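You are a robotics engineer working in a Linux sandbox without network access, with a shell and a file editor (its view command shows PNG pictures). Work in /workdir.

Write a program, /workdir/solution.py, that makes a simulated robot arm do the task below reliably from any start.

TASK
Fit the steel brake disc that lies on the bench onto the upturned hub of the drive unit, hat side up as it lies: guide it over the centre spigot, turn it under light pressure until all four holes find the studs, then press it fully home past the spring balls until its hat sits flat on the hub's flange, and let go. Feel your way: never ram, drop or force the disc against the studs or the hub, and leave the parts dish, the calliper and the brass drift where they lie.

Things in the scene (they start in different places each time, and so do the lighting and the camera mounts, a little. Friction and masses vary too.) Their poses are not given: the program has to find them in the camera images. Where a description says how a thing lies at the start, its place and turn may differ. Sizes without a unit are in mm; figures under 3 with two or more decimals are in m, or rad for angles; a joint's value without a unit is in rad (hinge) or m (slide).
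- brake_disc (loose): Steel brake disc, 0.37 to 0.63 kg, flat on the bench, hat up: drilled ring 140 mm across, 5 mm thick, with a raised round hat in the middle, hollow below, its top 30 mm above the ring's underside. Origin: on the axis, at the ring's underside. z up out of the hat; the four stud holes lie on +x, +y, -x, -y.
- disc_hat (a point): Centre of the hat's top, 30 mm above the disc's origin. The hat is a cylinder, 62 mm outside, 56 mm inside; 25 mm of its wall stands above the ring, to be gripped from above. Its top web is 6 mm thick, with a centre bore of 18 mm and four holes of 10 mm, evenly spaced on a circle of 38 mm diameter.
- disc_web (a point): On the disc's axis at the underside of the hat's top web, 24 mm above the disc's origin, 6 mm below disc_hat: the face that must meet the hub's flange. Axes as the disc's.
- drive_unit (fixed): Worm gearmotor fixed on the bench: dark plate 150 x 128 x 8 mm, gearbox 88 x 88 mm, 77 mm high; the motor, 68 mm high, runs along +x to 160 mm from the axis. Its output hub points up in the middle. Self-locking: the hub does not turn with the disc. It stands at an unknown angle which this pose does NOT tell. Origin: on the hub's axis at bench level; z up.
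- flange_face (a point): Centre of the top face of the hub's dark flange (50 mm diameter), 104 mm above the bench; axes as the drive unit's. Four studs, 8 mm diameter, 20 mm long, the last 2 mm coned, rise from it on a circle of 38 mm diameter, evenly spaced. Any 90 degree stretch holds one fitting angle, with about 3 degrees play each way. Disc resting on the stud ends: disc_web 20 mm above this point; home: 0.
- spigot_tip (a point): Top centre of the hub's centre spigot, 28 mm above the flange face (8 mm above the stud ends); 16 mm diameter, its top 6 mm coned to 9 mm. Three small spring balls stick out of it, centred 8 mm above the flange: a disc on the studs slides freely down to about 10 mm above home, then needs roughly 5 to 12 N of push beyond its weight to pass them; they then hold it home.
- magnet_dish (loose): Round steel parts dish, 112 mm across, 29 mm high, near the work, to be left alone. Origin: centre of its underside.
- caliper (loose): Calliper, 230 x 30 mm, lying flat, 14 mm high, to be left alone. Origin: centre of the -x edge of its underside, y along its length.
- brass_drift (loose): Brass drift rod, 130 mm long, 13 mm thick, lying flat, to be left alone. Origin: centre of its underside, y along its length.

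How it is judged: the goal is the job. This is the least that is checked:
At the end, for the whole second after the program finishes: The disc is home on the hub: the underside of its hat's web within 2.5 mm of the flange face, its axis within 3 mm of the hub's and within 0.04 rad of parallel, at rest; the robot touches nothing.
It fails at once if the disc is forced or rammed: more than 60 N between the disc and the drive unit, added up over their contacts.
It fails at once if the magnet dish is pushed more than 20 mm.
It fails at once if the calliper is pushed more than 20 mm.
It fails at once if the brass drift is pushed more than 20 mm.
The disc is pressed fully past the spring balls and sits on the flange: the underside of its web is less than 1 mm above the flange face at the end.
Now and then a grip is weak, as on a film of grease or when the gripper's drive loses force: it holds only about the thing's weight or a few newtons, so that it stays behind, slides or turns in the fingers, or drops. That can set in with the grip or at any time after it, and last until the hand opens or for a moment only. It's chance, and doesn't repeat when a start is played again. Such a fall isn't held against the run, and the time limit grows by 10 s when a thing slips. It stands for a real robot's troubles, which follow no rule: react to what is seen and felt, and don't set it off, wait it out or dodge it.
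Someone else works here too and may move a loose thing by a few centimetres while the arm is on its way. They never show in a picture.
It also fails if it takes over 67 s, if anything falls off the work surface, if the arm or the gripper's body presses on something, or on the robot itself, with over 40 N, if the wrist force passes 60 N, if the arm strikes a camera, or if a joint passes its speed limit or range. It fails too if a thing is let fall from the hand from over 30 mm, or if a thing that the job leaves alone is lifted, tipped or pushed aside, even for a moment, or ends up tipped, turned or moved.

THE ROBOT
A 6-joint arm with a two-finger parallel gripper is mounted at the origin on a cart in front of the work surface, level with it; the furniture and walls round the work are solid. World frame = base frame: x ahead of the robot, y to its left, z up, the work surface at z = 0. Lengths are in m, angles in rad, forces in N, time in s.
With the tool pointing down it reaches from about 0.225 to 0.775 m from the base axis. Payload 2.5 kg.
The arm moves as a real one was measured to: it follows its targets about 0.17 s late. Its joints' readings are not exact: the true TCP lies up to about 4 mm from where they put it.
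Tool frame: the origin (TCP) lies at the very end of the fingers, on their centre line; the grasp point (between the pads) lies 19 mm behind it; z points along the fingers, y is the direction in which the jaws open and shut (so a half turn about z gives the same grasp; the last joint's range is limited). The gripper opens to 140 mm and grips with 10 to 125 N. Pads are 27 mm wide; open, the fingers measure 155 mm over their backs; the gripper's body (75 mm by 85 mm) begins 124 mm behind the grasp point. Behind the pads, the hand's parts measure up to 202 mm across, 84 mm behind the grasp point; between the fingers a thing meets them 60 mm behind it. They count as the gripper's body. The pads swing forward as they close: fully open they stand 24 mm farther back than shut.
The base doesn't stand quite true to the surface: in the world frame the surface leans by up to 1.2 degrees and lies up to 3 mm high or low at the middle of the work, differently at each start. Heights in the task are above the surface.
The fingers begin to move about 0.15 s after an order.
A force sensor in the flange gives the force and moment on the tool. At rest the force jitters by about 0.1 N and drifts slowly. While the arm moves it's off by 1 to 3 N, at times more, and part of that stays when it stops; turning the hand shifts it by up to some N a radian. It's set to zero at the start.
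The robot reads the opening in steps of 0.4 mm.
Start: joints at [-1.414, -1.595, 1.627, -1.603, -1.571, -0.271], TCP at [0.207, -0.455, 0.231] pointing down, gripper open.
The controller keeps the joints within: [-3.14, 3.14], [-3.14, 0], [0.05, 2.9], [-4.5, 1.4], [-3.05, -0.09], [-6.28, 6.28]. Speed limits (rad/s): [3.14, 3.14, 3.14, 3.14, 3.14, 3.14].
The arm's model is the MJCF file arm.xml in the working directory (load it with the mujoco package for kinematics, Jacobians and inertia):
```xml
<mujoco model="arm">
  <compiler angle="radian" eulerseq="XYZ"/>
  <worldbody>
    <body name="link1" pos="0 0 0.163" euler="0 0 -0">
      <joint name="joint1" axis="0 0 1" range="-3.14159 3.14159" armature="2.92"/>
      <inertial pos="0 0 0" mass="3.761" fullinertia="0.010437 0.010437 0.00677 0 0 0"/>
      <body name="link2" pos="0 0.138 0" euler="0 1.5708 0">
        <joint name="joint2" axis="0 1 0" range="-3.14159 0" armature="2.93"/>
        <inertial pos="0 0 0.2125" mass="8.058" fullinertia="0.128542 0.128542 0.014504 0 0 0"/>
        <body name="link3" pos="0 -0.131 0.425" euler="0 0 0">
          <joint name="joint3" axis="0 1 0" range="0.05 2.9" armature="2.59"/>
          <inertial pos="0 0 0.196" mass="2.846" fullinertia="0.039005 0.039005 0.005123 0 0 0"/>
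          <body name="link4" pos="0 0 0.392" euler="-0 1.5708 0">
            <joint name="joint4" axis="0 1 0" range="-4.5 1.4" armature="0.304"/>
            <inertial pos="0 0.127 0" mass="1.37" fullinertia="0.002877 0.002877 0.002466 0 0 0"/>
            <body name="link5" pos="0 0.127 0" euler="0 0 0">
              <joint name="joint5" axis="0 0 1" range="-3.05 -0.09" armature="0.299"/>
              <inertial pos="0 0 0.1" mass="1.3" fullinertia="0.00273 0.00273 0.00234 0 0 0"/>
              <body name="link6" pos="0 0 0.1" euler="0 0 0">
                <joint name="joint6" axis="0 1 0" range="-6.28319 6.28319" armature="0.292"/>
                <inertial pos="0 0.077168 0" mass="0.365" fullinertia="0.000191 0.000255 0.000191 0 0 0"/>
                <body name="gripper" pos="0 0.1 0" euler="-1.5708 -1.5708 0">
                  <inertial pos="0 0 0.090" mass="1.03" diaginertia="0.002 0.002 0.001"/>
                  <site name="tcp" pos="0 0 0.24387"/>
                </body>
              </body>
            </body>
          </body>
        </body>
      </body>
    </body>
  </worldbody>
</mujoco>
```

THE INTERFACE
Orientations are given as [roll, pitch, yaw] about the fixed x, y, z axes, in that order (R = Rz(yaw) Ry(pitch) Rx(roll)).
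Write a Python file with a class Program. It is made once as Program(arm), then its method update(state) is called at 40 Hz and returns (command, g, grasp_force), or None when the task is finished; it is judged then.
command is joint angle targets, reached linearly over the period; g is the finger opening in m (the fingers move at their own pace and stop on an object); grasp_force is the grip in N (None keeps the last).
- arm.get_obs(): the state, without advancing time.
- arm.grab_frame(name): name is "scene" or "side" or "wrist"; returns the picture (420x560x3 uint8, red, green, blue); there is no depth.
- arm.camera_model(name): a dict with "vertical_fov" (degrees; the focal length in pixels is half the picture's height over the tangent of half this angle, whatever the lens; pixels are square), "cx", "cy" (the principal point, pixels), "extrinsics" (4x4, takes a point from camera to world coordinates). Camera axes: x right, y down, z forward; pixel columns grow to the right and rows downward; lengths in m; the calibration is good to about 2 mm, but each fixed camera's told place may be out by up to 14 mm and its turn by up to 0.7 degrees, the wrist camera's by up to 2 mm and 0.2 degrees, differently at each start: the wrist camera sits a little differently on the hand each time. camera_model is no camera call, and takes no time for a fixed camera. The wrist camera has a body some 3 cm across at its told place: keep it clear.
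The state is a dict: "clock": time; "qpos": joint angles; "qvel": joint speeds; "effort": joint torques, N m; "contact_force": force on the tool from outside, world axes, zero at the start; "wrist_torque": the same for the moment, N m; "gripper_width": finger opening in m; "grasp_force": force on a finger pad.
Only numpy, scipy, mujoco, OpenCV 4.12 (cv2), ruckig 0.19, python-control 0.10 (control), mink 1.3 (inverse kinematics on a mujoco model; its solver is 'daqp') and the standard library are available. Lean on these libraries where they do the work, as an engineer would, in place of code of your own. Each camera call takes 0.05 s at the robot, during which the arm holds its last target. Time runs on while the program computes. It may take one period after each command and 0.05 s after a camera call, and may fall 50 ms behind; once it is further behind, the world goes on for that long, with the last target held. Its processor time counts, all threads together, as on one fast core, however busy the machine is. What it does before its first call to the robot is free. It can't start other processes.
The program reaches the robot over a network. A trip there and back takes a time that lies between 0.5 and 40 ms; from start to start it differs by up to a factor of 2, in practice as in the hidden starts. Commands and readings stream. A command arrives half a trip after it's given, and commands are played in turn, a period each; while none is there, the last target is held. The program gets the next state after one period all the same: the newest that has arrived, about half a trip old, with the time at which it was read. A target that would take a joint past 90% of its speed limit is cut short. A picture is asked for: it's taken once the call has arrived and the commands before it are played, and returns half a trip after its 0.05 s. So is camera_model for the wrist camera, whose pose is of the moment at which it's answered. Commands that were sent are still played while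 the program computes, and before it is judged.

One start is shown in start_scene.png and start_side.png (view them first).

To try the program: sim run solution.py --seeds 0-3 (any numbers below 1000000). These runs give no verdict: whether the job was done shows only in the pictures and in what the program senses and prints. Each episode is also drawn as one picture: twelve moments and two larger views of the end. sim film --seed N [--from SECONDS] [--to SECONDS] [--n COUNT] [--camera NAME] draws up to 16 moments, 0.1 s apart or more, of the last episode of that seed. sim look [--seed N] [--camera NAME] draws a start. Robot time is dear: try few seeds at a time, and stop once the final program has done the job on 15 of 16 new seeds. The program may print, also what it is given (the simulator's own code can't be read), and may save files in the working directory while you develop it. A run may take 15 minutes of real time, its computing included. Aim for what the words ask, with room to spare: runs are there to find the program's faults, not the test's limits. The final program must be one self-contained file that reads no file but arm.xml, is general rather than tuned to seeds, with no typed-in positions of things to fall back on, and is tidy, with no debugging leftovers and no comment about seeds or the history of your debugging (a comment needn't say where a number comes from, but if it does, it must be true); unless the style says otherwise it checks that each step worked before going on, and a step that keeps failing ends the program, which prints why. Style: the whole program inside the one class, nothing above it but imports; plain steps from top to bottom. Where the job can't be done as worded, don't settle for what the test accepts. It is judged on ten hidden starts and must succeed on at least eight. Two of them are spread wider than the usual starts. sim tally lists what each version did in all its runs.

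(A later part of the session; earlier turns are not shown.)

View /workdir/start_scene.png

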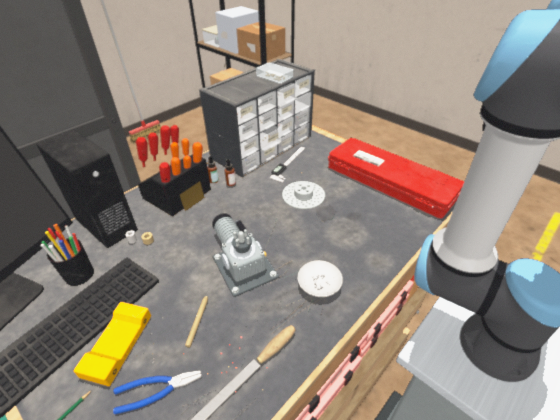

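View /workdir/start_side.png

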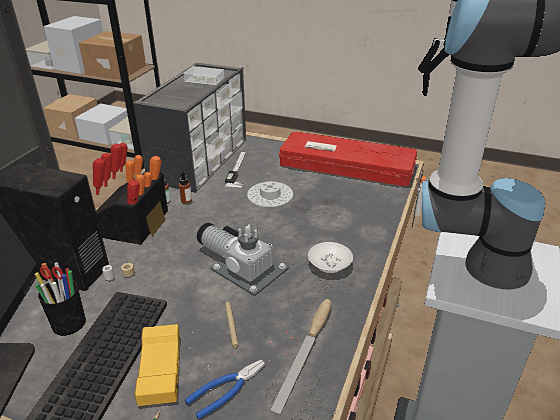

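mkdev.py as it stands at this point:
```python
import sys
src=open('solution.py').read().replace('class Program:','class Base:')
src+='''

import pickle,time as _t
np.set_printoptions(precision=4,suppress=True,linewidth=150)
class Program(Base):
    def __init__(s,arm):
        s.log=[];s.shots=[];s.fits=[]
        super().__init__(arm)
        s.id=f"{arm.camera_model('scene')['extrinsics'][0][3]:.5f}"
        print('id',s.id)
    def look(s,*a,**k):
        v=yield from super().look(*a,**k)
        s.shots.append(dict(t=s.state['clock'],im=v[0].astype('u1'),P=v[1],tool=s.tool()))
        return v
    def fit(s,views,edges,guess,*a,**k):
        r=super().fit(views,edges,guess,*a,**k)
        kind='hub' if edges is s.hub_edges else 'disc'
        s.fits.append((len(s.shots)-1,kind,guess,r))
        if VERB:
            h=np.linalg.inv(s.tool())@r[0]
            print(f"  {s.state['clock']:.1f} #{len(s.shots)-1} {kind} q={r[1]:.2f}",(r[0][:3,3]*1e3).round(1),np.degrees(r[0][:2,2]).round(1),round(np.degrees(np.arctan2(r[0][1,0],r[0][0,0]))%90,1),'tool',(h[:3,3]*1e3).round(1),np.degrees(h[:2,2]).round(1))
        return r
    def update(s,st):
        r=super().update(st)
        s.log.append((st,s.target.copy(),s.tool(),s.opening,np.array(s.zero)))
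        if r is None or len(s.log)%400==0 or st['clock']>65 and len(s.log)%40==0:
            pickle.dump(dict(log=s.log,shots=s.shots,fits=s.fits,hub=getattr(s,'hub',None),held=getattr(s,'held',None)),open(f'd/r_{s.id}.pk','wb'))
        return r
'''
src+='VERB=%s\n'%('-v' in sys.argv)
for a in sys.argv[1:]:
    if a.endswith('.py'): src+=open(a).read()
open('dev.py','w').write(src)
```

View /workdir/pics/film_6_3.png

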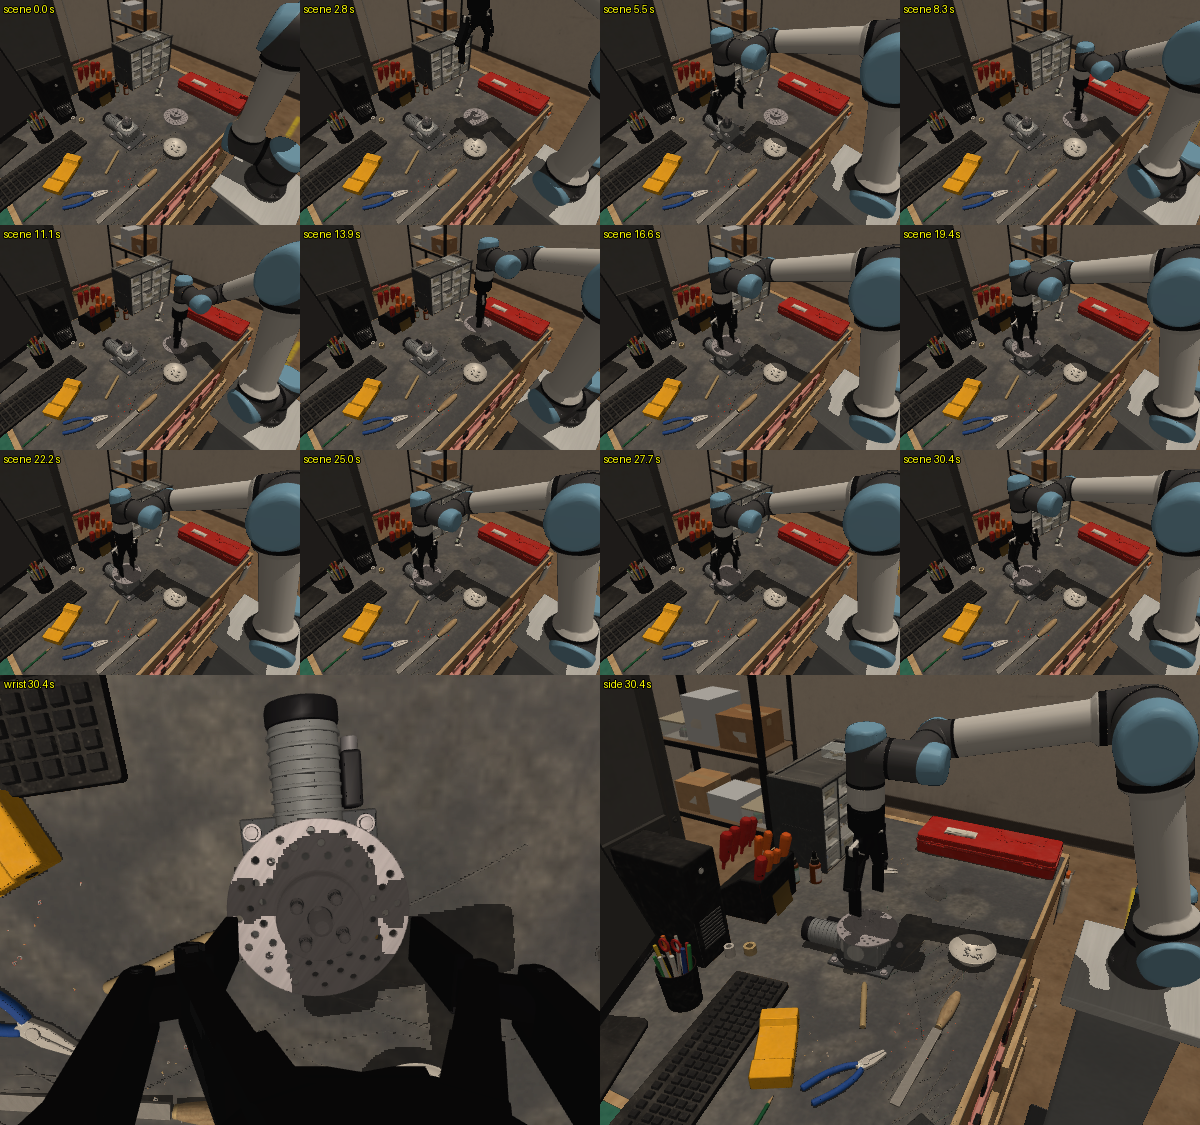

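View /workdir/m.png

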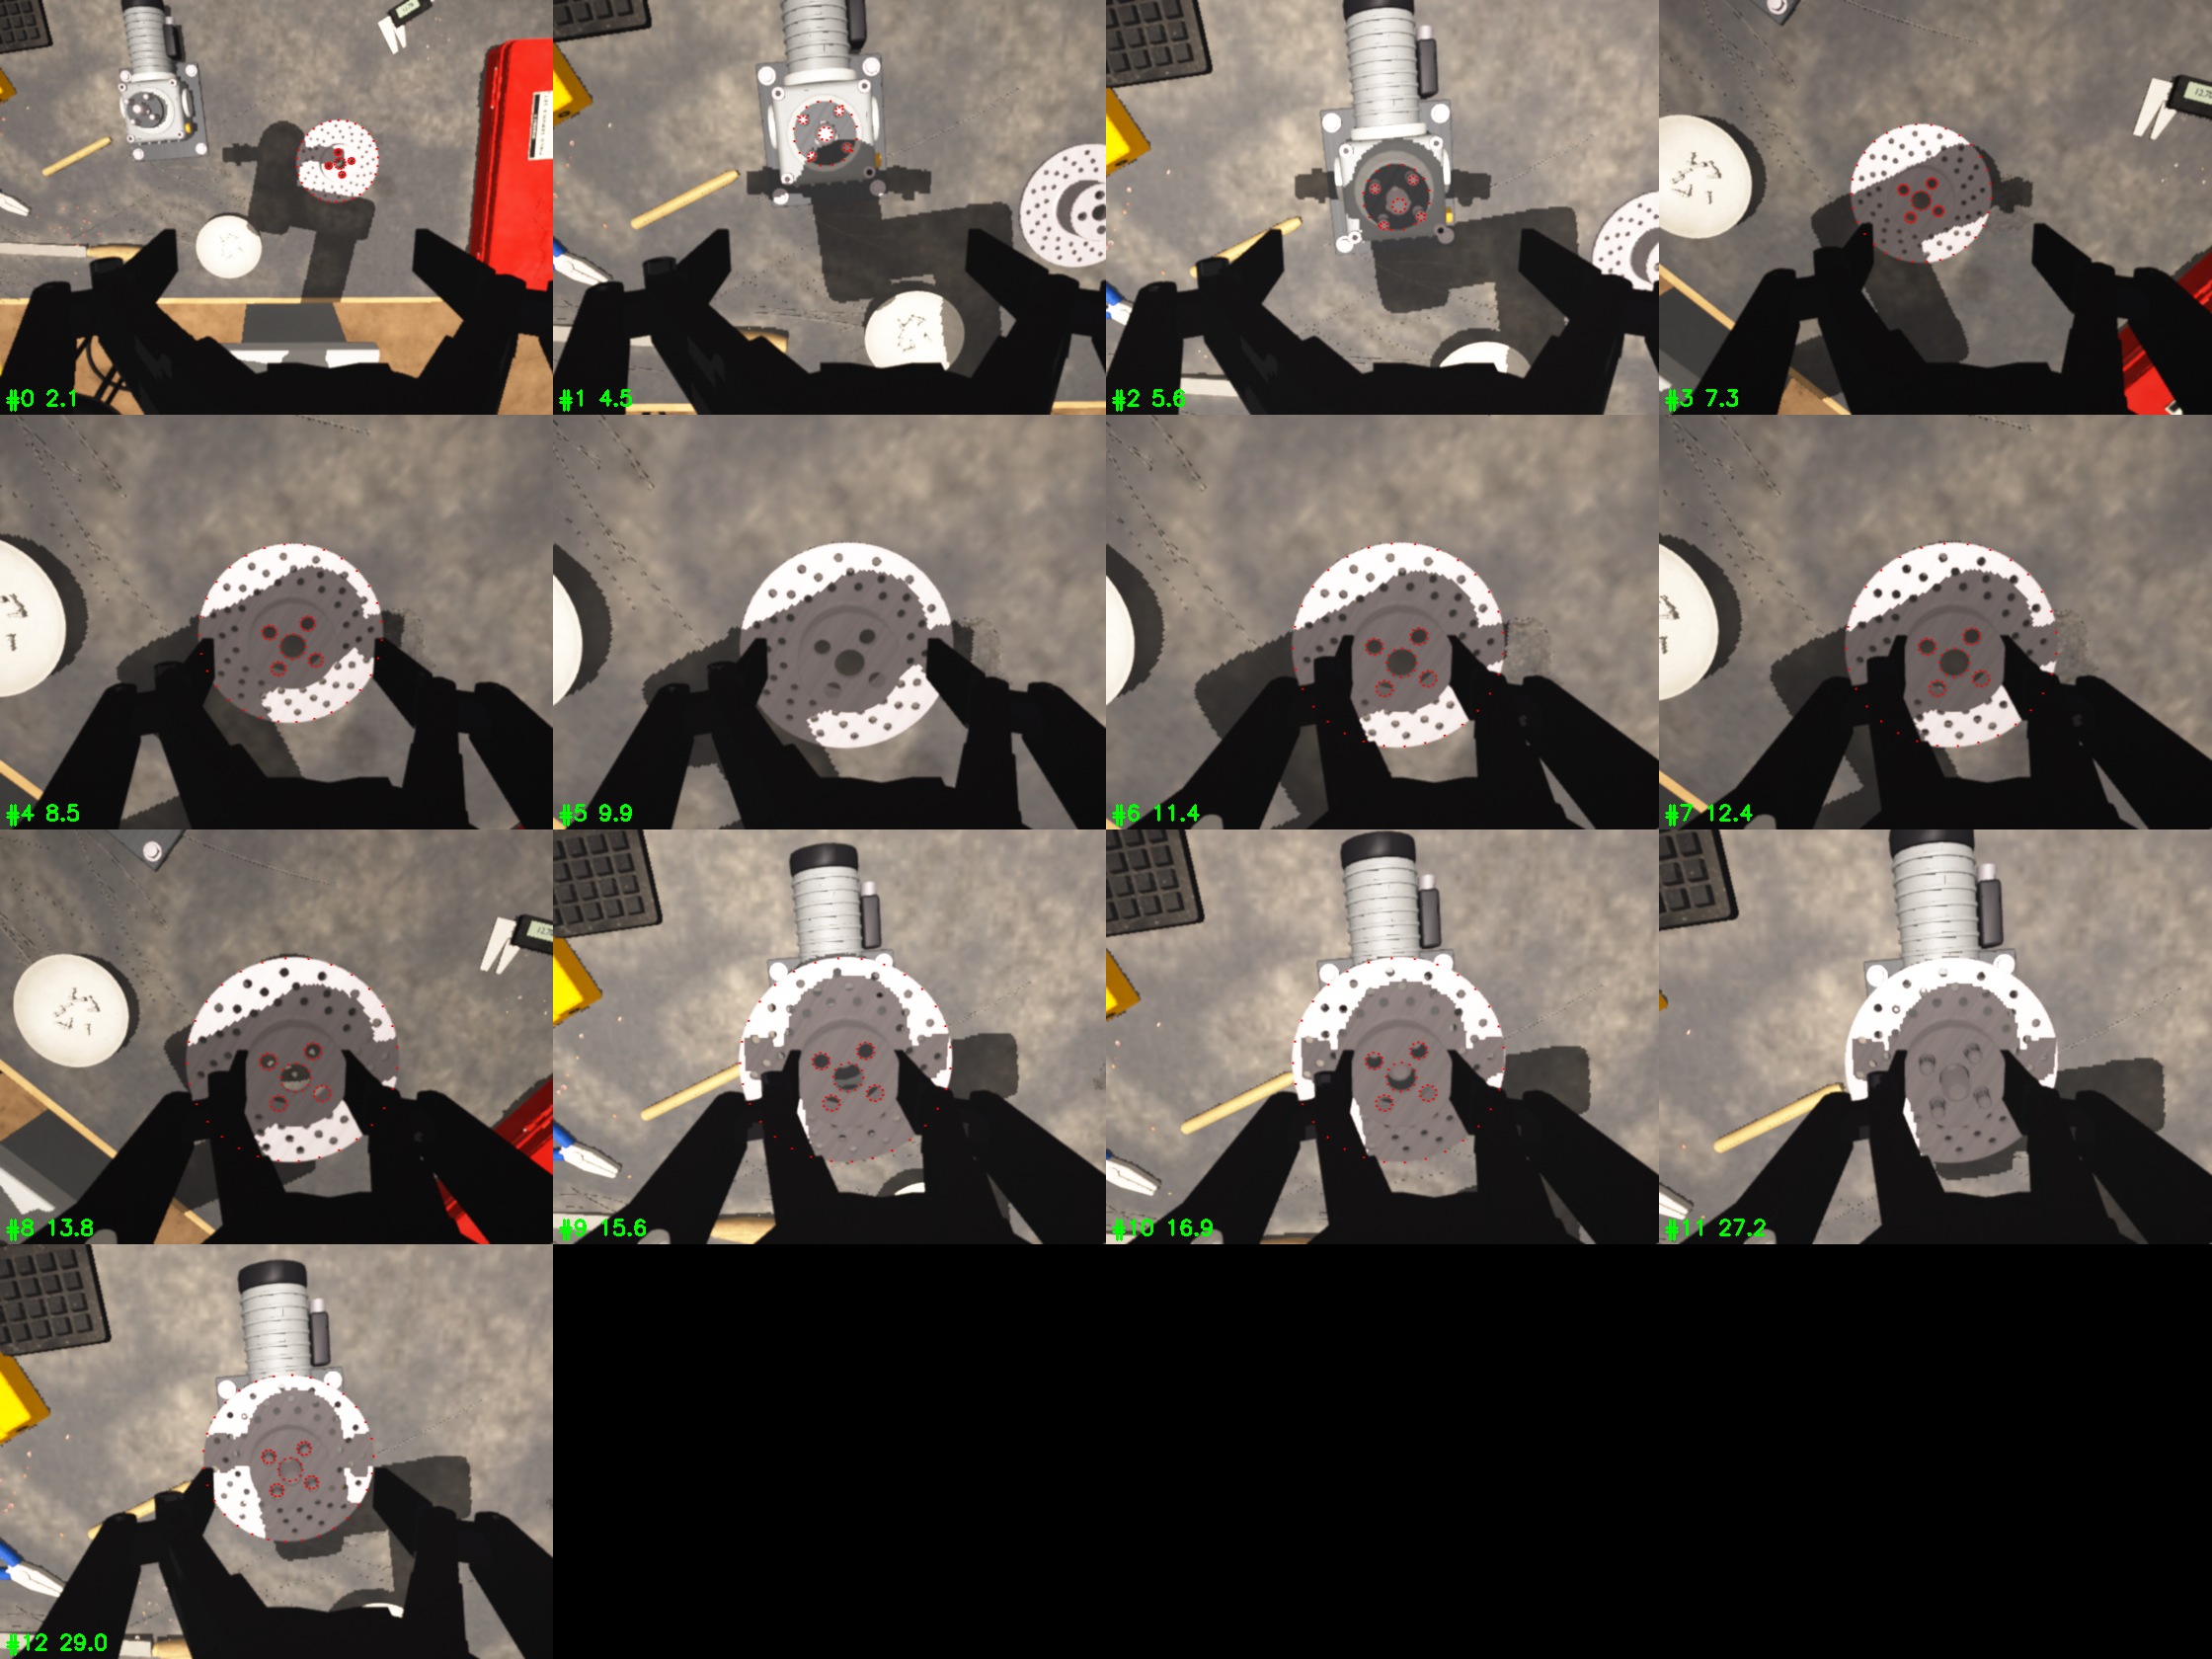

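```bash
cd /workdir; cat > solution.py <<'E'
import cv2
import mink
import mujoco
import numpy as np
import ruckig
from scipy.ndimage import map_coordinates
from scipy.optimize import least_squares
from scipy.spatial.transform import Rotation


class Program:
    """Fits the brake disc onto the hub: the wrist camera finds both, the wrist force guides it home.

    Poses are 4x4 matrices. The disc's frame is at the centre of its hat's top, the hub's at the
    centre of the flange face; in both, z is up the axis and x points at a hole or a stud.
    The steps are generators that yield once per control period; job() lists them in order.
    """

    class Setback(Exception):
        """A step did not work: the disc is set down and the job is taken up again."""

    PERIOD = 0.025
    ATTEMPTS = 5

    # The parts, m.
    HAT_TOP, HAT_WALL, WEB = 0.030, 0.025, 0.006
    FLANGE, STUD, SPIGOT, BOLT_RADIUS = 0.104, 0.020, 0.028, 0.019

    # Heights of the web above the flange, m.
    CLEAR = 0.062      # the ring passes over the spigot
    NEAR = 0.033       # just short of the spigot's tip
    THREADED = 0.025   # below this the spigot is in the bore
    ON_STUDS = 0.012   # below this the studs are in the holes
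    HOME = 0.005       # below this the disc is past the spring balls

    # The hand: openings and depth in m, forces in N.
    WIDE, OPEN, EMPTY, GRIP_DEPTH = 0.140, 0.090, 0.052, 0.024
    GRIP, LIGHT, FIRM, HARDEST, BUMP = 80.0, 6.0, 22.0, 30.0, 15.0

    # Hand positions from which the wrist camera covers the space in front of the robot.
    LOOKOUTS = [(0.51, 0.04, 0.39), (0.54, 0.22, 0.33), (0.50, -0.16, 0.33), (0.36, 0.04, 0.33)]
    DOWN = np.diag([1.0, -1.0, -1.0, 1.0])

    def __init__(self, arm):
        self.arm = arm
        model = mujoco.MjModel.from_xml_path("arm.xml")
        self.measured = mink.Configuration(model)
        self.commanded = mink.Configuration(model)
        self.reach = mink.FrameTask("tcp", "site", 1.0, 1.0)
        bolts = self.BOLT_RADIUS * np.array([(1, 0), (0, 1), (-1, 0), (0, -1)])
        self.disc_edges = self.circles([(x, y, 0, 0.005, 20, 1) for x, y in bolts]
                                       + [(0, 0, 0, 0.009, 32, 1), (0, 0, -self.HAT_WALL, 0.070, 90, -1)])
        self.hub_edges = self.circles([(x, y, self.STUD, 0.0026, 16, -1) for x, y in bolts]
                                      + [(0, 0, self.SPIGOT, 0.0045, 24, -1), (0, 0, 0, 0.025, 48, 1)])

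        self.state = arm.get_obs()
        self.commanded.update(self.state["qpos"])
        self.target, self.opening = self.tool(), self.WIDE
        camera = arm.camera_model("wrist")
        focal = 210 / np.tan(np.radians(camera["vertical_fov"]) / 2)
        self.lens = np.array([[focal, 0, camera["cx"]], [0, focal, camera["cy"]], [0, 0, 1]])
        self.mount = np.linalg.inv(self.target) @ np.array(camera["extrinsics"])

        self.level = np.eye(3)      # the bench's lean
        self.hub = None
        self.disc = None            # where the disc last lay, None if that is not known
        self.held = None            # the disc in the tool frame, None while the hand is empty
        self.zero = np.zeros(6)     # force and moment readings with nothing touched
        self.steps = self.job()

    def update(self, state):
        self.state = state
        try:
            next(self.steps)
        except StopIteration:
            return None
        self.reach.set_target(mink.SE3.from_matrix(self.target))
        for _ in range(2):
            self.commanded.integrate_inplace(mink.solve_ik(self.commanded, [self.reach], 1.0, "daqp", 1e-8), 1.0)
        return self.commanded.q.copy(), self.opening, self.GRIP

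    # ------------------------------------------------------------------ the job

    def job(self):
        for _ in range(self.ATTEMPTS):
            try:
                if self.hub is None:
                    yield from self.find_hub()
                yield from self.find_disc()
                yield from self.grip()
                if not self.threaded(self.disc):
                    yield from self.lift()
                    yield from self.carry()
                yield from self.lower_over_spigot()
                yield from self.turn_onto_studs()
                yield from self.press_home()
                yield from self.let_go()
                yield from self.check_home()
                print(f"{self.state['clock']:.1f} s: the disc is home.")
                return
            except self.Setback as setback:
                print(f"{self.state['clock']:.1f} s: {setback}.")
                reason = str(setback)
            yield from self.set_down()
        print(f"Giving up after {self.ATTEMPTS} attempts: {reason}.")

    def find_hub(self):
        """Pick out the hub from above, then measure it from two close views."""
        for lookout in self.LOOKOUTS:
            view = yield from self.survey(lookout)
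            self.disc = self.see_disc(view, self.pose([*lookout[:2], self.HAT_TOP]), 0.40)
            if self.disc is not None and self.tilt(self.disc) < np.radians(2.5):
                self.level = Rotation.align_vectors([self.disc[:3, 2]], [[0, 0, 1]])[0].as_matrix()
            guesses = self.spot(view, "hub", self.pose([*lookout[:2], self.FLANGE], self.level), 0.40)
            hub, quality = self.best_fit(view, self.hub_edges, guesses, 0.1)
            if quality < 0.45:
                continue

            overhead = np.append(-(self.DOWN @ self.mount)[:2, 3], 0.06)
            yield from self.move(self.pose(hub[:3, 3] + overhead, self.level) @ self.DOWN, 0.6)
            first = yield from self.look()
            guesses = self.spot(first, "hub", self.pose(hub[:3, 3], self.level), 0.03)
            hub, quality = self.best_fit(first, self.hub_edges, guesses, 0.1)
            if quality < 0.55:
                continue

            yield from self.move(self.pose(hub[:3, 3] + [-0.02, 0, 0.045], self.level) @ self.DOWN, 0.3)
            second = yield from self.look()
            self.hub, _ = self.fit([first, second], self.hub_edges, hub, 0.1)
            return
        raise self.Setback("the hub is not to be seen")

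    def find_disc(self):
        """Bring the open fingers to just above the hat, following the disc if it has been moved."""
        for lookout in self.LOOKOUTS:
            if self.disc is None:
                view = yield from self.survey(lookout)
                self.disc = self.see_disc(view, self.pose([*lookout[:2], self.HAT_TOP], self.level), 0.40, True)
        if self.disc is None:
            raise self.Setback("the disc is not to be seen lying hat up")

        self.opening = self.OPEN
        for height in ([0.004] * 3 if self.threaded(self.disc) else [0.125] + [0.004] * 3):
            yield from self.move(self.grasp_pose(height), 0.5)
            view = yield from self.look()
            before, self.disc = self.disc, self.see_disc(view, self.disc, 0.08, True)
            if self.disc is None:
                raise self.Setback("the disc is no longer where it was seen")
            if height < 0.1 and np.linalg.norm(self.disc[:3, 3] - before[:3, 3]) < 0.005:
                return
        raise self.Setback("the disc does not lie still")

    def grip(self):
        yield from self.move(self.grasp_pose(-self.GRIP_DEPTH), 0.03, guarded=True)
        yield from self.wait(0.3)
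        self.zero = self.wrench()
        self.opening = 0.0
        yield from self.wait(0.8)
        if not self.EMPTY < self.state["gripper_width"] < 0.066:
            raise self.Setback("the fingers did not close on the hat")
        self.held = np.linalg.inv(self.tool()) @ self.disc

    def lift(self):
        """Raise the disc a little and see that it came along, and how it sits in the fingers."""
        yield from self.move(self.pose(0.015 * self.disc[:3, 2]) @ self.target, 0.1)
        slip = yield from self.see_slip()
        self.held = self.held @ slip
        if abs(slip[2, 3]) > 0.003 or self.tilt(slip) > np.radians(3):
            raise self.Setback("the disc slipped as it was lifted")

    def carry(self):
        """Take the disc up, across and down to just above the spigot, holes in line with the studs."""
        above = self.placing_pose(self.CLEAR)
        rise = max(above[2, 3] - self.target[2, 3], 0) + 0.07 * np.sin(self.tilt(self.target @ self.held))
        yield from self.move(self.pose([0, 0, rise]) @ self.target, 0.3)
        yield from self.move(above, 0.35)
        slip = yield from self.see_slip()
        slipped = np.linalg.norm(slip[:3, 3]) > 0.002 or Rotation.from_matrix(slip[:3, :3]).magnitude() > np.radians(2.5)
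        if slipped:
            self.held = self.held @ slip
            yield from self.move(self.placing_pose(self.height()), 0.05, guarded=True)
        yield from self.move(self.placing_pose(self.NEAR), 0.025, guarded=True)
        yield from self.wait(0.3)
        self.zero = self.wrench()
        if slipped:
            raise self.Setback("the disc slipped on the way")

    def lower_over_spigot(self):
        yield from self.feel_down(self.LIGHT, self.ON_STUDS)
        if self.height() > self.THREADED:
            raise self.Setback("the bore did not find the spigot")

    def turn_onto_studs(self):
        """While the disc rests on the stud ends, turn it in widening sweeps about the angle seen."""
        for goal in np.radians([0, 10, -10, 48, -48]):
            if self.height() < self.ON_STUDS:
                return
            turn = goal - self.misalignment() if goal == 0 else turn + goal - reached
            reached, start = goal, self.state["clock"]
            while abs(turn) > 0.005 and self.height() >= self.ON_STUDS:
                resting = self.pressure() > 0.6 * self.LIGHT
                rate = np.copysign(np.radians(10), turn) if resting else 0.0
                turn -= rate * self.PERIOD
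                yield from self.comply(self.LIGHT, rate)
                if self.state["clock"] > start + 14:
                    raise self.Setback("the disc neither turns nor sinks")
            yield from self.feel_down(self.LIGHT, self.ON_STUDS)
        if self.height() >= self.ON_STUDS:
            raise self.Setback("the holes did not find the studs")

    def press_home(self):
        yield from self.feel_down(self.HARDEST, self.HOME)
        if self.height() > self.HOME:
            raise self.Setback("the disc did not pass the spring balls")
        if not (yield from self.feel_down(self.FIRM, -0.015)):
            raise self.Setback("the flange was not felt")

    def let_go(self):
        """Take the pressure off, open the fingers and draw back along them."""
        if self.held is not None:
            self.disc, self.held = self.tool() @ self.held, None
            self.target = self.tool()
            yield from self.wait(0.3)
        self.opening = max(self.opening, self.OPEN)
        yield from self.wait(0.6)
        yield from self.move(self.target @ self.pose([0, 0, -0.06]), 0.2)

    def check_home(self):
        view = yield from self.look()
        self.disc = self.see_disc(view, self.on_hub(0), 0.03, True)
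        if self.disc is None or not self.threaded(self.disc) or self.height(self.disc) > self.HOME:
            raise self.Setback("the disc is not seen to be home")

    def set_down(self):
        """After a setback: rest the disc on the hub if it threads, else where it was picked up."""
        try:
            if self.held is not None and self.off_axis(self.tool() @ self.held) < 0.006:
                yield from self.feel_down(self.LIGHT, -0.015)
            if self.held is not None and not self.threaded(self.tool() @ self.held):
                place = self.nearest_quarter(self.disc @ np.linalg.inv(self.held), self.disc, self.target)
                if np.linalg.norm(place[:2, 3] - self.target[:2, 3]) > 0.02:
                    top = max(self.placing_pose(self.CLEAR)[2, 3], self.target[2, 3])
                    for waypoint in (self.target, place):
                        yield from self.move(self.pose([0, 0, top - waypoint[2, 3]]) @ waypoint, 0.3)
                    yield from self.move(self.pose([0, 0, 0.025]) @ place, 0.2)
                    if self.off_axis(self.disc) > 0.1:
                        yield from self.wait(0.3)
                yield from self.move(place, 0.02, guarded=True)
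        except self.Setback as setback:
            print(f"{self.state['clock']:.1f} s: while setting it down, {setback}.")
        yield from self.let_go()

    # ------------------------------------------------------------------ feeling

    def wrench(self):
        return np.concatenate([self.state["contact_force"], self.state["wrist_torque"]])

    def pressure(self):
        return (self.wrench() - self.zero)[:3] @ self.hub[:3, 2]

    def comply(self, push, turn_rate=0.0):
        """One period of sinking along the hub's axis with at most `push` N, yielding sideways and in twist."""
        axis, felt, pressure = self.hub[:3, 2], self.wrench() - self.zero, self.pressure()
        sink = 0.005 if pressure < 2.5 else min(0.0003 * (push - pressure), 0.005)
        side, twist = felt[:3] - pressure * axis, felt[3:] @ axis
        slide = 0.0003 * (side - np.clip(side, -1.5, 1.5))
        turn_rate += 0.15 * (twist - np.clip(twist, -0.15, 0.15))
        centre = self.target @ self.held
        self.target = (self.pose((slide - sink * axis) * self.PERIOD) @ centre
                       @ self.spin(turn_rate * self.PERIOD) @ np.linalg.inv(self.held))
        yield from self.wait(self.PERIOD)

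    def feel_down(self, push, floor):
        """Sink until the disc bears the push and moves no more (True) or gets below `floor` (False)."""
        heights, start = [], self.state["clock"]
        while self.height() >= floor:
            heights = heights[-15:] + [self.height()] if self.pressure() > 0.7 * push else []
            if len(heights) > 15 and heights[0] - heights[-1] < 0.0003:
                return True
            if self.state["clock"] > start + 14:
                raise self.Setback("the disc neither rests nor sinks")
            yield from self.comply(push)
        return False

    # ------------------------------------------------------------------ moving

    def wait(self, seconds):
        for _ in range(round(seconds / self.PERIOD)):
            yield
            if self.held is not None and self.state["gripper_width"] < self.EMPTY:
                self.held = self.disc = None
                raise self.Setback("the disc slid out of the fingers")

    def move(self, goal, speed, guarded=False):
        """Move the tool in a straight line; a guarded move backs off if it meets anything."""
        start, before = self.target, self.state["contact_force"]
        shift = goal[:3, 3] - start[:3, 3]
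        turn = Rotation.from_matrix(goal[:3, :3] @ start[:3, :3].T).as_rotvec()
        length, angle = np.linalg.norm(shift) + 1e-4, np.linalg.norm(turn) + 1e-4
        path, profile = ruckig.InputParameter(1), ruckig.Trajectory(1)
        path.current_position, path.target_position = [0.0], [1.0]
        path.max_velocity = [min(speed / length, 1.5 / angle)]
        path.max_acceleration = [min(1.2 / length, 4.0 / angle)]
        path.max_jerk = [min(8.0 / length, 30.0 / angle)]
        ruckig.Ruckig(1).calculate(path, profile)
        for time in np.arange(self.PERIOD, profile.duration + self.PERIOD, self.PERIOD):
            done = profile.at_time(min(time, profile.duration))[0][0]
            self.target = self.pose(start[:3, 3] + done * shift,
                                    Rotation.from_rotvec(done * turn).as_matrix() @ start[:3, :3])
            yield from self.wait(self.PERIOD)
            if guarded and np.linalg.norm(self.state["contact_force"] - before) > self.BUMP:
                self.target = self.pose(-0.002 * shift / length) @ self.tool()
                yield from self.wait(0.4)
                raise self.Setback("the hand met something in its way")

    def survey(self, lookout):
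        self.opening = self.WIDE
        if self.target[2, 3] < 0.2:
            yield from self.move(self.pose([0, 0, 0.2 - self.target[2, 3]]) @ self.target, 0.5)
        yield from self.move(self.pose(lookout) @ self.DOWN, 0.7)
        return (yield from self.look())

    def grasp_pose(self, height):
        """The tool on the disc's axis, turned so that the disc will fit with the hand as it viewed the hub."""
        facing = self.pose(self.hub[:3, 3], self.level) @ self.DOWN
        grasp = self.disc @ self.pose([0, 0, height]) @ np.linalg.inv(self.hub) @ facing
        return self.nearest_quarter(grasp, self.disc, self.target)

    def placing_pose(self, height):
        """The tool pose that puts the held disc in line with the studs, its web at `height`."""
        return self.nearest_quarter(self.on_hub(height) @ np.linalg.inv(self.held), self.hub, self.DOWN)

    # ------------------------------------------------------------------ seeing

    def look(self):
        """Let the arm settle; return the wrist picture and its projection matrix from world to pixels."""
        yield from self.wait(0.4)
        picture = self.arm.grab_frame("wrist")
        self.state = self.arm.get_obs()
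        return picture.astype(np.float32), self.lens @ np.linalg.inv(self.tool() @ self.mount)[:3]

    def see_slip(self):
        """How the disc has moved from where the fingers should have it, in its own frame."""
        view = yield from self.look()
        expected = self.tool() @ self.held
        disc, quality = self.fit([view], self.disc_edges, expected, 10)
        if quality < 0.55:
            guesses = [guess for drop in (0.007, 0.017)
                       for guess in self.spot(view, "disc", expected @ self.pose([0, 0, -drop]), 0.02)[:1]]
            disc, quality = self.best_fit(view, self.disc_edges, [disc] + guesses, 10)
        if quality < 0.4:
            raise self.Setback("the disc is not to be seen in the fingers")
        return np.linalg.inv(expected) @ self.nearest_quarter(disc, disc, expected)

    def see_disc(self, view, near, radius, anyhow=False):
        """The disc's pose within `radius` of `near`, or None. With `anyhow` it may also be perched or leaning."""
        def guesses():
            patterns = self.spot(view, "disc", near, radius)
            yield from patterns[:1] + [near] + patterns[1:]
            if anyhow:
                if self.off_axis(near) < radius + 0.1:
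                    yield from (self.on_hub(height) for height in (0, 0.010, self.STUD))
                planes = [self.pose([*near[:2, 3], self.HAT_TOP + rise], self.level) for rise in (0.04, 0.10)]
                patterns = patterns[:1] + [self.spot(view, "disc", plane, radius)[0] for plane in planes]
                leans = [lean * np.array([np.cos(a), np.sin(a), 0]) for lean in (0.25, 0.5) for a in np.arange(6) * np.pi / 3]
                yield from patterns[1:]
                pattern = self.best_fit(view, self.disc_edges, patterns, 10)[0]
                yield from (pattern @ self.pose(rotation=Rotation.from_rotvec(lean).as_matrix()) for lean in leans)

        disc, quality = self.best_fit(view, self.disc_edges, guesses(), 10)
        return disc if quality > 0.5 else None

    def spot(self, view, thing, plane, radius):
        """The three likeliest poses on `plane` for the hub's five bright tips or the disc's five dark holes."""
        picture, projection = view
        shade = np.log(picture.min(axis=2) + 15)
        half = round(radius * 1000) + 35

        def shifted(image, distance, angle):
            return np.roll(image, (-round(distance * np.sin(angle)), -round(distance * np.cos(angle))), (0, 1))

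        def blobs(sign, height, blur, surround):
            """Contrast with the surroundings, on a top view at 1 mm a pixel."""
            grid = np.array([[0.001, 0, -0.001 * half], [0, 0.001, -0.001 * half], [0, 0, height], [0, 0, 1]])
            flat = sign * cv2.warpPerspective(shade, projection @ plane @ grid, (2 * half, 2 * half),
                                              flags=cv2.INTER_LINEAR | cv2.WARP_INVERSE_MAP,
                                              borderMode=cv2.BORDER_REPLICATE)
            around = np.sort([shifted(flat, surround, a) for a in np.arange(8) * np.pi / 4], axis=0)
            return np.clip(cv2.GaussianBlur(flat, (0, 0), blur) - around[4:].mean(axis=0), -0.1, 0.5)

        if thing == "hub":
            outer, middle = blobs(1, self.STUD, 0.8, 5), blobs(1, self.SPIGOT, 1.5, 8)
        else:
            outer, middle = blobs(-1, 0, 2, 7), blobs(-1, 0, 4, 11.5)
        best, best_angle = np.zeros_like(middle), np.zeros_like(middle)
        for angle in np.radians(np.arange(0, 90, 4)):
            five = np.array([middle] + [shifted(outer, 1000 * self.BOLT_RADIUS, angle + k * np.pi / 2) for k in range(4)])
            score = five.mean(axis=0) + five.min(axis=0)
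            best_angle[score > best] = angle
            best = np.maximum(best, score)
        found = []
        for _ in range(3):
            x, y = cv2.minMaxLoc(best)[3]
            found.append(plane @ self.pose([0.001 * (x - half), 0.001 * (y - half), 0]) @ self.spin(best_angle[y, x]))
            cv2.circle(best, (x, y), 20, 0, -1)
        return found

    def best_fit(self, view, edges, guesses, tilt_play):
        """Fit the guesses in turn until one is plainly right; return the best pose and its quality."""
        fits = []
        for guess in guesses:
            fits.append(self.fit([view], edges, guess, tilt_play))
            if fits[-1][1] > 0.7:
                break
        return max(fits, key=lambda fit: fit[1])

    def fit(self, views, edges, guess, tilt_play):
        """Refine a pose until the model's edges lie on the pictures' edges.

        The unknowns are a shift (mm), a turn (degrees) and how far bright areas bleed (pixels).
        Returns the pose and its quality: the share of the edge points that found their edge.
        """
        points, normals = edges

        def posed(x):
            return self.pose(guess[:3, 3] + 0.001 * x[:3],
                             Rotation.from_rotvec(x[3:6], degrees=True).as_matrix() @ guess[:3, :3])

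        def pixels(projection, pose, model):
            image = model @ (projection @ pose).T
            return image[:, :2] / image[:, 2:]

        def misfit(x):
            pose = posed(x)
            return np.concatenate([((pixels(projection, pose, model) - edge) * normal).sum(axis=1) + x[6]
                                   for projection, model, edge, normal in matches] + [x[3:5] / tilt_play, x[6:]])

        x = np.zeros(7)
        greys = [picture.mean(axis=2) for picture, _ in views]
        for span in (4, 3, 2, 2):
            matches = []
            for grey, (_, projection) in zip(greys, views):
                expected = pixels(projection, posed(x), points)
                normal = pixels(projection, posed(x), points + 1e-4 * normals) - expected
                normal /= np.linalg.norm(normal, axis=1, keepdims=True)
                along = np.arange(-span - 0.5, span + 0.51, 0.25)
                line = expected[:, None] + along[None, :, None] * normal[:, None]
                profile = map_coordinates(grey, [line[..., 1], line[..., 0]], order=1, mode="nearest")
                rise, along = profile[:, 4:] - profile[:, :-4], along[2:-2]
                peak, steepest = rise.argmax(axis=1), rise.max(axis=1)
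                weight = np.maximum(rise - 0.6 * steepest[:, None], 0) * (abs(along - along[peak, None]) < 1.3) + 1e-9
                edge = expected + (weight @ along / weight.sum(axis=1))[:, None] * normal
                seen = (steepest > 2 + 0.03 * profile.mean(axis=1)) & (peak > 0) & (peak < len(along) - 1)
                matches.append((projection, points[seen], edge[seen], normal[seen]))
            result = least_squares(misfit, x, loss="cauchy", f_scale=0.15 * span, max_nfev=8)
            x = result.x
        return posed(x), np.sum(abs(result.fun[:-3]) < 0.6) / (len(points) * len(views))

    # ------------------------------------------------------------------ geometry

    def tool(self):
        self.measured.update(self.state["qpos"])
        return self.measured.get_transform_frame_to_world("tcp", "site").as_matrix()

    def on_hub(self, height):
        """The disc's pose in line with the studs, its web at `height` above the flange."""
        return self.hub @ self.pose([0, 0, height + self.WEB])

    def height(self, disc=None):
        """How far the disc's web is above the flange; by default, the held disc's."""
        disc = self.tool() @ self.held if disc is None else disc
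        return (np.linalg.inv(self.hub) @ disc)[2, 3] - self.WEB

    def off_axis(self, disc):
        return np.linalg.norm((np.linalg.inv(self.hub) @ disc)[:2, 3])

    def threaded(self, disc):
        return self.off_axis(disc) < 0.006 and self.height(disc) < self.THREADED

    def misalignment(self):
        """The held disc's turn from the nearest fitting angle."""
        relative = np.linalg.inv(self.hub) @ self.tool() @ self.held
        return (np.arctan2(relative[1, 0], relative[0, 0]) + np.pi / 4) % (np.pi / 2) - np.pi / 4

    def nearest_quarter(self, pose, axis, wanted):
        """`pose` given quarter turns about the z of `axis`, so that it heads most nearly as `wanted`."""
        options = [axis @ self.spin(k * np.pi / 2) @ np.linalg.inv(axis) @ pose for k in range(4)]
        return max(options, key=lambda option: option[:3, 0] @ wanted[:3, 0])

    def spin(self, angle):
        return self.pose(rotation=Rotation.from_euler("z", angle).as_matrix())

    @staticmethod
    def tilt(pose):
        return np.arccos(np.clip(pose[2, 2], -1, 1))

    @staticmethod
    def pose(position=(0, 0, 0), rotation=np.eye(3)):
        matrix = np.eye(4)
        matrix[:3, 3], matrix[:3, :3] = position, rotation
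        return matrix

    @staticmethod
    def circles(rows):
        """Points on level circles, and normals pointing to each edge's bright side (1: outward)."""
        points, normals = [], []
        for x, y, z, radius, count, bright_side in rows:
            angle = np.arange(count) * 2 * np.pi / count
            outward = np.column_stack([np.cos(angle), np.sin(angle), np.zeros((count, 2))])
            points.append([x, y, z, 1] + radius * outward)
            normals.append(bright_side * outward)
        return np.vstack(points), np.vstack(normals)
E
python - <<'E'
s=open('mkdev.py').read()
s=s.replace("        if r is None or len","        if s.held is not None and s.hub is not None: s.tr.append((st['clock'],s.height()*1e3,*(s.wrench()-s.zero),np.degrees(s.misalignment()),st['gripper_width']*1e3,st['grasp_force']))\n        if r is None or len").replace("s.log=[];","s.log=[];s.tr=[];").replace("dict(log=s.log,","dict(tr=np.array(s.tr),log=s.log,")
open('mkdev.py','w').write(s)
E
python mkdev.py -v; sim run dev.py --seeds 4-7
```

```text
seed 4: ran (26.32 s, 1.11 s of it while the program computed)
  peaks (forces smoothed over 0.04 s; joint_speed as a share of its limit): {'wrist_N': 15.02, 'joint_speed': 0.51}
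  printed:
    id 0.08264
      2.1 #0 disc q=1.00 [511.1  15.3  28. ] [0.8 0. ] 1.9 tool [  1.2  24.6 362. ] [ 0.8 -0. ]
      2.1 #0 hub q=0.84 [641.  232.5  99.4] [0.8 0. ] 75.6 tool [ 131.  -192.6  290.5] [ 0.8 -0. ]
      4.4 #1 hub q=0.98 [641.8 230.8  99.8] [0.8 0. ] 75.8 tool [ 67.6 -12.7  58.7] [ 0. -0.]
      5.5 #2 hub q=0.96 [641.8 230.8 100.6] [0.9 0.1] 75.8 tool [20.7 -0.  43.9] [ 0. -0.]
      7.0 #3 disc q=0.97 [512.4  14.7  29.6] [ 1.1 -0. ] 1.9 tool [  0.9   1.  123.4] [0.3 0.1]
      8.3 #4 disc q=0.90 [513.1  14.6  29.9] [1.2 0.1] 1.9 tool [0.6 0.2 3.8] [ 0.1 -0.1]
      11.3 #5 disc q=0.84 [513.   15.   43.8] [ 1.3 -0.1] 1.9 tool [  0.2  -0.2 -23.4] [0.  0.2]
      13.8 #6 disc q=0.80 [642.4 230.9 167.9] [0.9 0.2] 75.9 tool [  0.2  -0.3 -23.4] [-0.  0.]
      24.5 #7 disc q=0.70 [641.7 230.8 108.4] [ 0.9 -0.1] 75.8 tool [-0.3 -0.1 35.7] [0.2 0.3]
      24.5 #7 disc q=0.69 [641.6 230.8 108.3] [ 0.9 -0.2] 75.8 tool [-0.4 -0.1 35.8] [0.2 0.4]
      24.5 #7 disc q=0.10 [640.2 165.6 110.5] [2.4 5.1] 77.0 tool [-1.8 65.1 33.8] [ 1.7 -4.9]
      24.5 #7 disc q=0.11 [669.1 274.1  99.9] [3.9 3.5] 82.3 tool [ 27.2 -43.5  43.7] [ 3.2 -3.3]
      24.5 #7 disc q=0.69 [641.6 230.8 108.3] [ 0.9 -0.2] 75.8 tool [-0.4 -0.1 35.8] [0.2 0.4]
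      24.5 #7 disc q=0.69 [641.6 230.8 108.3] [ 0.9 -0.2] 75.8 tool [-0.4 -0.1 35.8] [0.2 0.4]
      24.5 #7 disc q=0.37 [643.3 231.1 120.1] [2.8 3. ] 76.8 tool [ 1.2 -0.4 23.9] [ 2.1 -2.8]
      24.5 #7 disc q=0.11 [609.6 293.9  77. ] [-3.  -0.7] 83.4 tool [-32.1 -63.3  67.2] [-3.7  0.9]
      24.5 #7 disc q=0.69 [641.7 230.8 108.4] [ 0.9 -0.1] 75.9 tool [-0.3 -0.1 35.8] [0.2 0.3]
      24.5 #7 disc q=0.70 [641.7 230.8 108.4] [ 0.9 -0.1] 75.8 tool [-0.3 -0.1 35.7] [0.2 0.3]
      24.5 #7 disc q=0.11 [609.6 293.9  77. ] [-3.  -0.7] 83.4 tool [-32.1 -63.3  67.2] [-3.7  0.9]
      24.5 #7 disc q=0.69 [641.7 230.8 108.4] [ 0.9 -0.1] 75.9 tool [-0.3 -0.1 35.8] [0.2 0.3]
      24.5 #7 disc q=0.36 [642.2 230.9 112.5] [ 3.8 15.4] 76.0 tool [ 0.1 -0.2 31.6] [  3.1 -15.2]
      24.5 #7 disc q=0.70 [641.7 230.8 108.4] [ 0.9 -0.1] 75.8 tool [-0.3 -0.1 35.7] [0.2 0.3]
      24.5 #7 disc q=0.33 [641.3 230.7 106.6] [-9.5  0.3] 75.3 tool [-0.7 -0.  37.5] [-10.2  -0.1]
      24.5 #7 disc q=0.70 [641.7 230.8 108.4] [ 0.9 -0.1] 75.8 tool [-0.3 -0.1 35.7] [0.2 0.3]
      24.5 #7 disc q=0.70 [641.7 230.8 108.4] [ 0.9 -0.1] 75.8 tool [-0.3 -0.1 35.7] [0.2 0.3]
      24.5 #7 disc q=0.34 [640.9 230.6 105.6] [14.   4.2] 74.9 tool [-1.1  0.1 38.5] [13.3 -4. ]
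      24.5 #7 disc q=0.34 [641.7 230.7 110.8] [ 7.9 21.7] 75.7 tool [-0.3 -0.1 33.3] [  7.2 -21.5]
      24.5 #7 disc q=0.22 [642.3 230.9 110.5] [-19.3  17.7] 84.6 tool [ 0.3 -0.2 33.6] [-20.  -17.5]
      24.5 #7 disc q=0.26 [642.1 230.9 103.3] [-23.8  -3.1] 72.7 tool [ 0.1 -0.3 40.8] [-24.4   3.2]
      24.5 #7 disc q=0.26 [642.4 231.2 111.5] [ -6.5 -23.7] 75.5 tool [ 0.4 -0.5 32.6] [-7.2 23.8]
      24.5 #7 disc q=0.30 [643.7 231.  118.6] [ 17.8 -16. ] 77.7 tool [ 1.5 -0.3 25.5] [17.1 16.2]
      24.5 #7 disc q=0.37 [642.9 231.  112.7] [26.9  5.7] 72.9 tool [ 0.8 -0.4 31.4] [26.2 -5.5]
    24.5 s: the disc is home.
seed 5: ran (26.16 s, 0.68 s of it while the program computed)
  peaks (forces smoothed over 0.04 s; joint_speed as a share of its limit): {'wrist_N': 18.94, 'joint_speed': 0.62}
  printed:
    id 0.07390
      2.1 #0 disc q=1.00 [446.4 -37.4  19.6] [ 0.4 -1. ] 71.4 tool [-63.5  77.4 370.4] [0.4 1. ]
      2.1 #0 hub q=0.82 [504.8 230.4 104.3] [ 0.3 -1. ] 37.5 tool [  -5.2 -190.5  285.7] [0.3 1. ]
      4.4 #1 hub q=0.93 [504.7 229.9 102.1] [ 0.4 -1. ] 37.6 tool [ 66.3 -12.8  62. ] [ 0. -0.]
      5.5 #2 hub q=0.85 [504.7 230.  102.2] [ 0.4 -1. ] 37.7 tool [20.4  0.6 44.8] [0. 0.]
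      7.1 #3 disc q=1.00 [448.7 -36.8  22.3] [ 0.4 -1.1] 71.3 tool [  2.1   0.7 122.3] [-0.   0.1]
      8.4 #4 disc q=0.87 [449.4 -36.5  23.7] [ 0.5 -0.8] 71.4 tool [0.8 0.1 2.7] [ 0.3 -0.1]
      11.4 #5 disc q=0.81 [449.5 -36.8  37.8] [ 0.6 -0.8] 71.3 tool [  0.1   0.3 -23.5] [ 0.1 -0. ]
      13.9 #6 disc q=0.76 [504.9 228.8 169.6] [ 0.2 -0.9] 37.6 tool [  0.    0.3 -23.3] [-0.2 -0. ]
      24.8 #7 disc q=0.72 [504.9 230.  109.2] [-0.  -0.7] 37.4 tool [-0.5  0.3 35.5] [-0.2 -0.3]
    24.8 s: the disc is home.
seed 6: ran (26.27 s, 0.67 s of it while the program computed)
  peaks (forces smoothed over 0.04 s; joint_speed as a share of its limit): {'wrist_N': 19.42, 'joint_speed': 0.51}
  printed:
    id 0.09368
      2.1 #0 disc q=1.00 [ 551.4 -202.5   26.9] [ 1.3 -0.4] 7.8 tool [ 41.5 242.4 363. ] [1.3 0.4]
      2.1 #0 hub q=0.93 [508.9 121.8 106.6] [ 1.3 -0.4] 36.8 tool [ -1.1 -81.9 283.3] [1.3 0.4]
      4.2 #1 hub q=0.97 [509.8 121.3 105.8] [ 1.3 -0.4] 36.8 tool [ 68.3 -13.3  59.4] [ 0. -0.]
      5.3 #2 hub q=0.94 [509.8 121.2 105.8] [ 1.3 -0.4] 36.8 tool [21.1  0.3 44.5] [ 0. -0.]
      7.0 #3 disc q=1.00 [ 553.4 -200.    30.2] [ 1.  -0.4] 7.9 tool [  0.5  -3.  121.7] [-0.2  0.1]
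      8.3 #4 disc q=0.93 [ 553.9 -200.3   30.6] [ 1.2 -0.5] 7.9 tool [ 0.6 -0.   3.7] [ 0.2 -0.1]
      11.3 #5 disc q=0.90 [ 553.9 -200.6   44.4] [ 1.2 -0.4] 7.8 tool [  0.1   0.3 -23.3] [-0.  -0.1]
      14.1 #6 disc q=0.81 [511.2 120.7 173.4] [ 1.4 -0.4] 36.7 tool [  0.1   0.3 -23.2] [-0.  -0.1]
      24.9 #7 disc q=0.73 [509.9 121.  113. ] [ 0.9 -0.4] 36.7 tool [-0.6  0.3 35.8] [-0.3 -0.1]
    24.9 s: the disc is home.
seed 7: ran (25.99 s, 0.73 s of it while the program computed)
  peaks (forces smoothed over 0.04 s; joint_speed as a share of its limit): {'wrist_N': 17.72, 'joint_speed': 0.51}
  printed:
    id 0.03983
      2.1 #0 disc q=1.00 [561.3 -67.6  22.7] [-0.1 -0.9] 73.0 tool [ 51.4 107.6 367.3] [-0.1  0.9]
      2.1 #0 hub q=0.85 [603.5 191.  102.9] [-0.1 -0.9] 56.7 tool [  93.5 -151.1  287. ] [-0.1  0.9]
      4.3 #1 hub q=0.97 [604.7 190.1 104.1] [-0.1 -0.9] 56.5 tool [ 67.2 -12.5  59.2] [-0. -0.]
      5.4 #2 hub q=0.88 [604.7 190.1 104.1] [-0.1 -0.9] 56.4 tool [20.   0.7 45.1] [-0. -0.]
      7.0 #3 disc q=0.95 [562.9 -67.   26.2] [ 0.1 -0.7] 73.0 tool [  1.7  -0.1 121.5] [ 0.2 -0.1]
      8.3 #4 disc q=0.76 [563.4 -66.9  26.2] [ 0.1 -0.7] 73.0 tool [0.6 0.  4. ] [-0.1 -0. ]
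      11.3 #5 disc q=0.69 [563.1 -66.2  40.4] [ 0.1 -1. ] 73.0 tool [  0.1  -0.7 -23.6] [-0.2  0.3]
      13.9 #6 disc q=0.63 [604.4 189.  171.8] [-0.1 -1. ] 56.5 tool [  0.2  -0.7 -23.8] [-0.3  0.4]
      24.6 #7 disc q=0.09 [577.2 127.   96.2] [-2.9 -9.4] 60.5 tool [-27.9  62.5  50.4] [-2.8  8.7]
      24.6 #7 disc q=0.71 [604.9 189.9 112. ] [-0.1 -0.9] 56.5 tool [-0.2 -0.5 35.3] [-0.   0.2]
    24.6 s: the disc is home.
seed 4 drawn, picture: /workdir/pics/film_10_4.png
seed 5 drawn, picture: /workdir/pics/film_10_5.png
seed 6 drawn, picture: /workdir/pics/film_10_6.png
seed 7 drawn, picture: /workdir/pics/film_10_7.png
4 run
```

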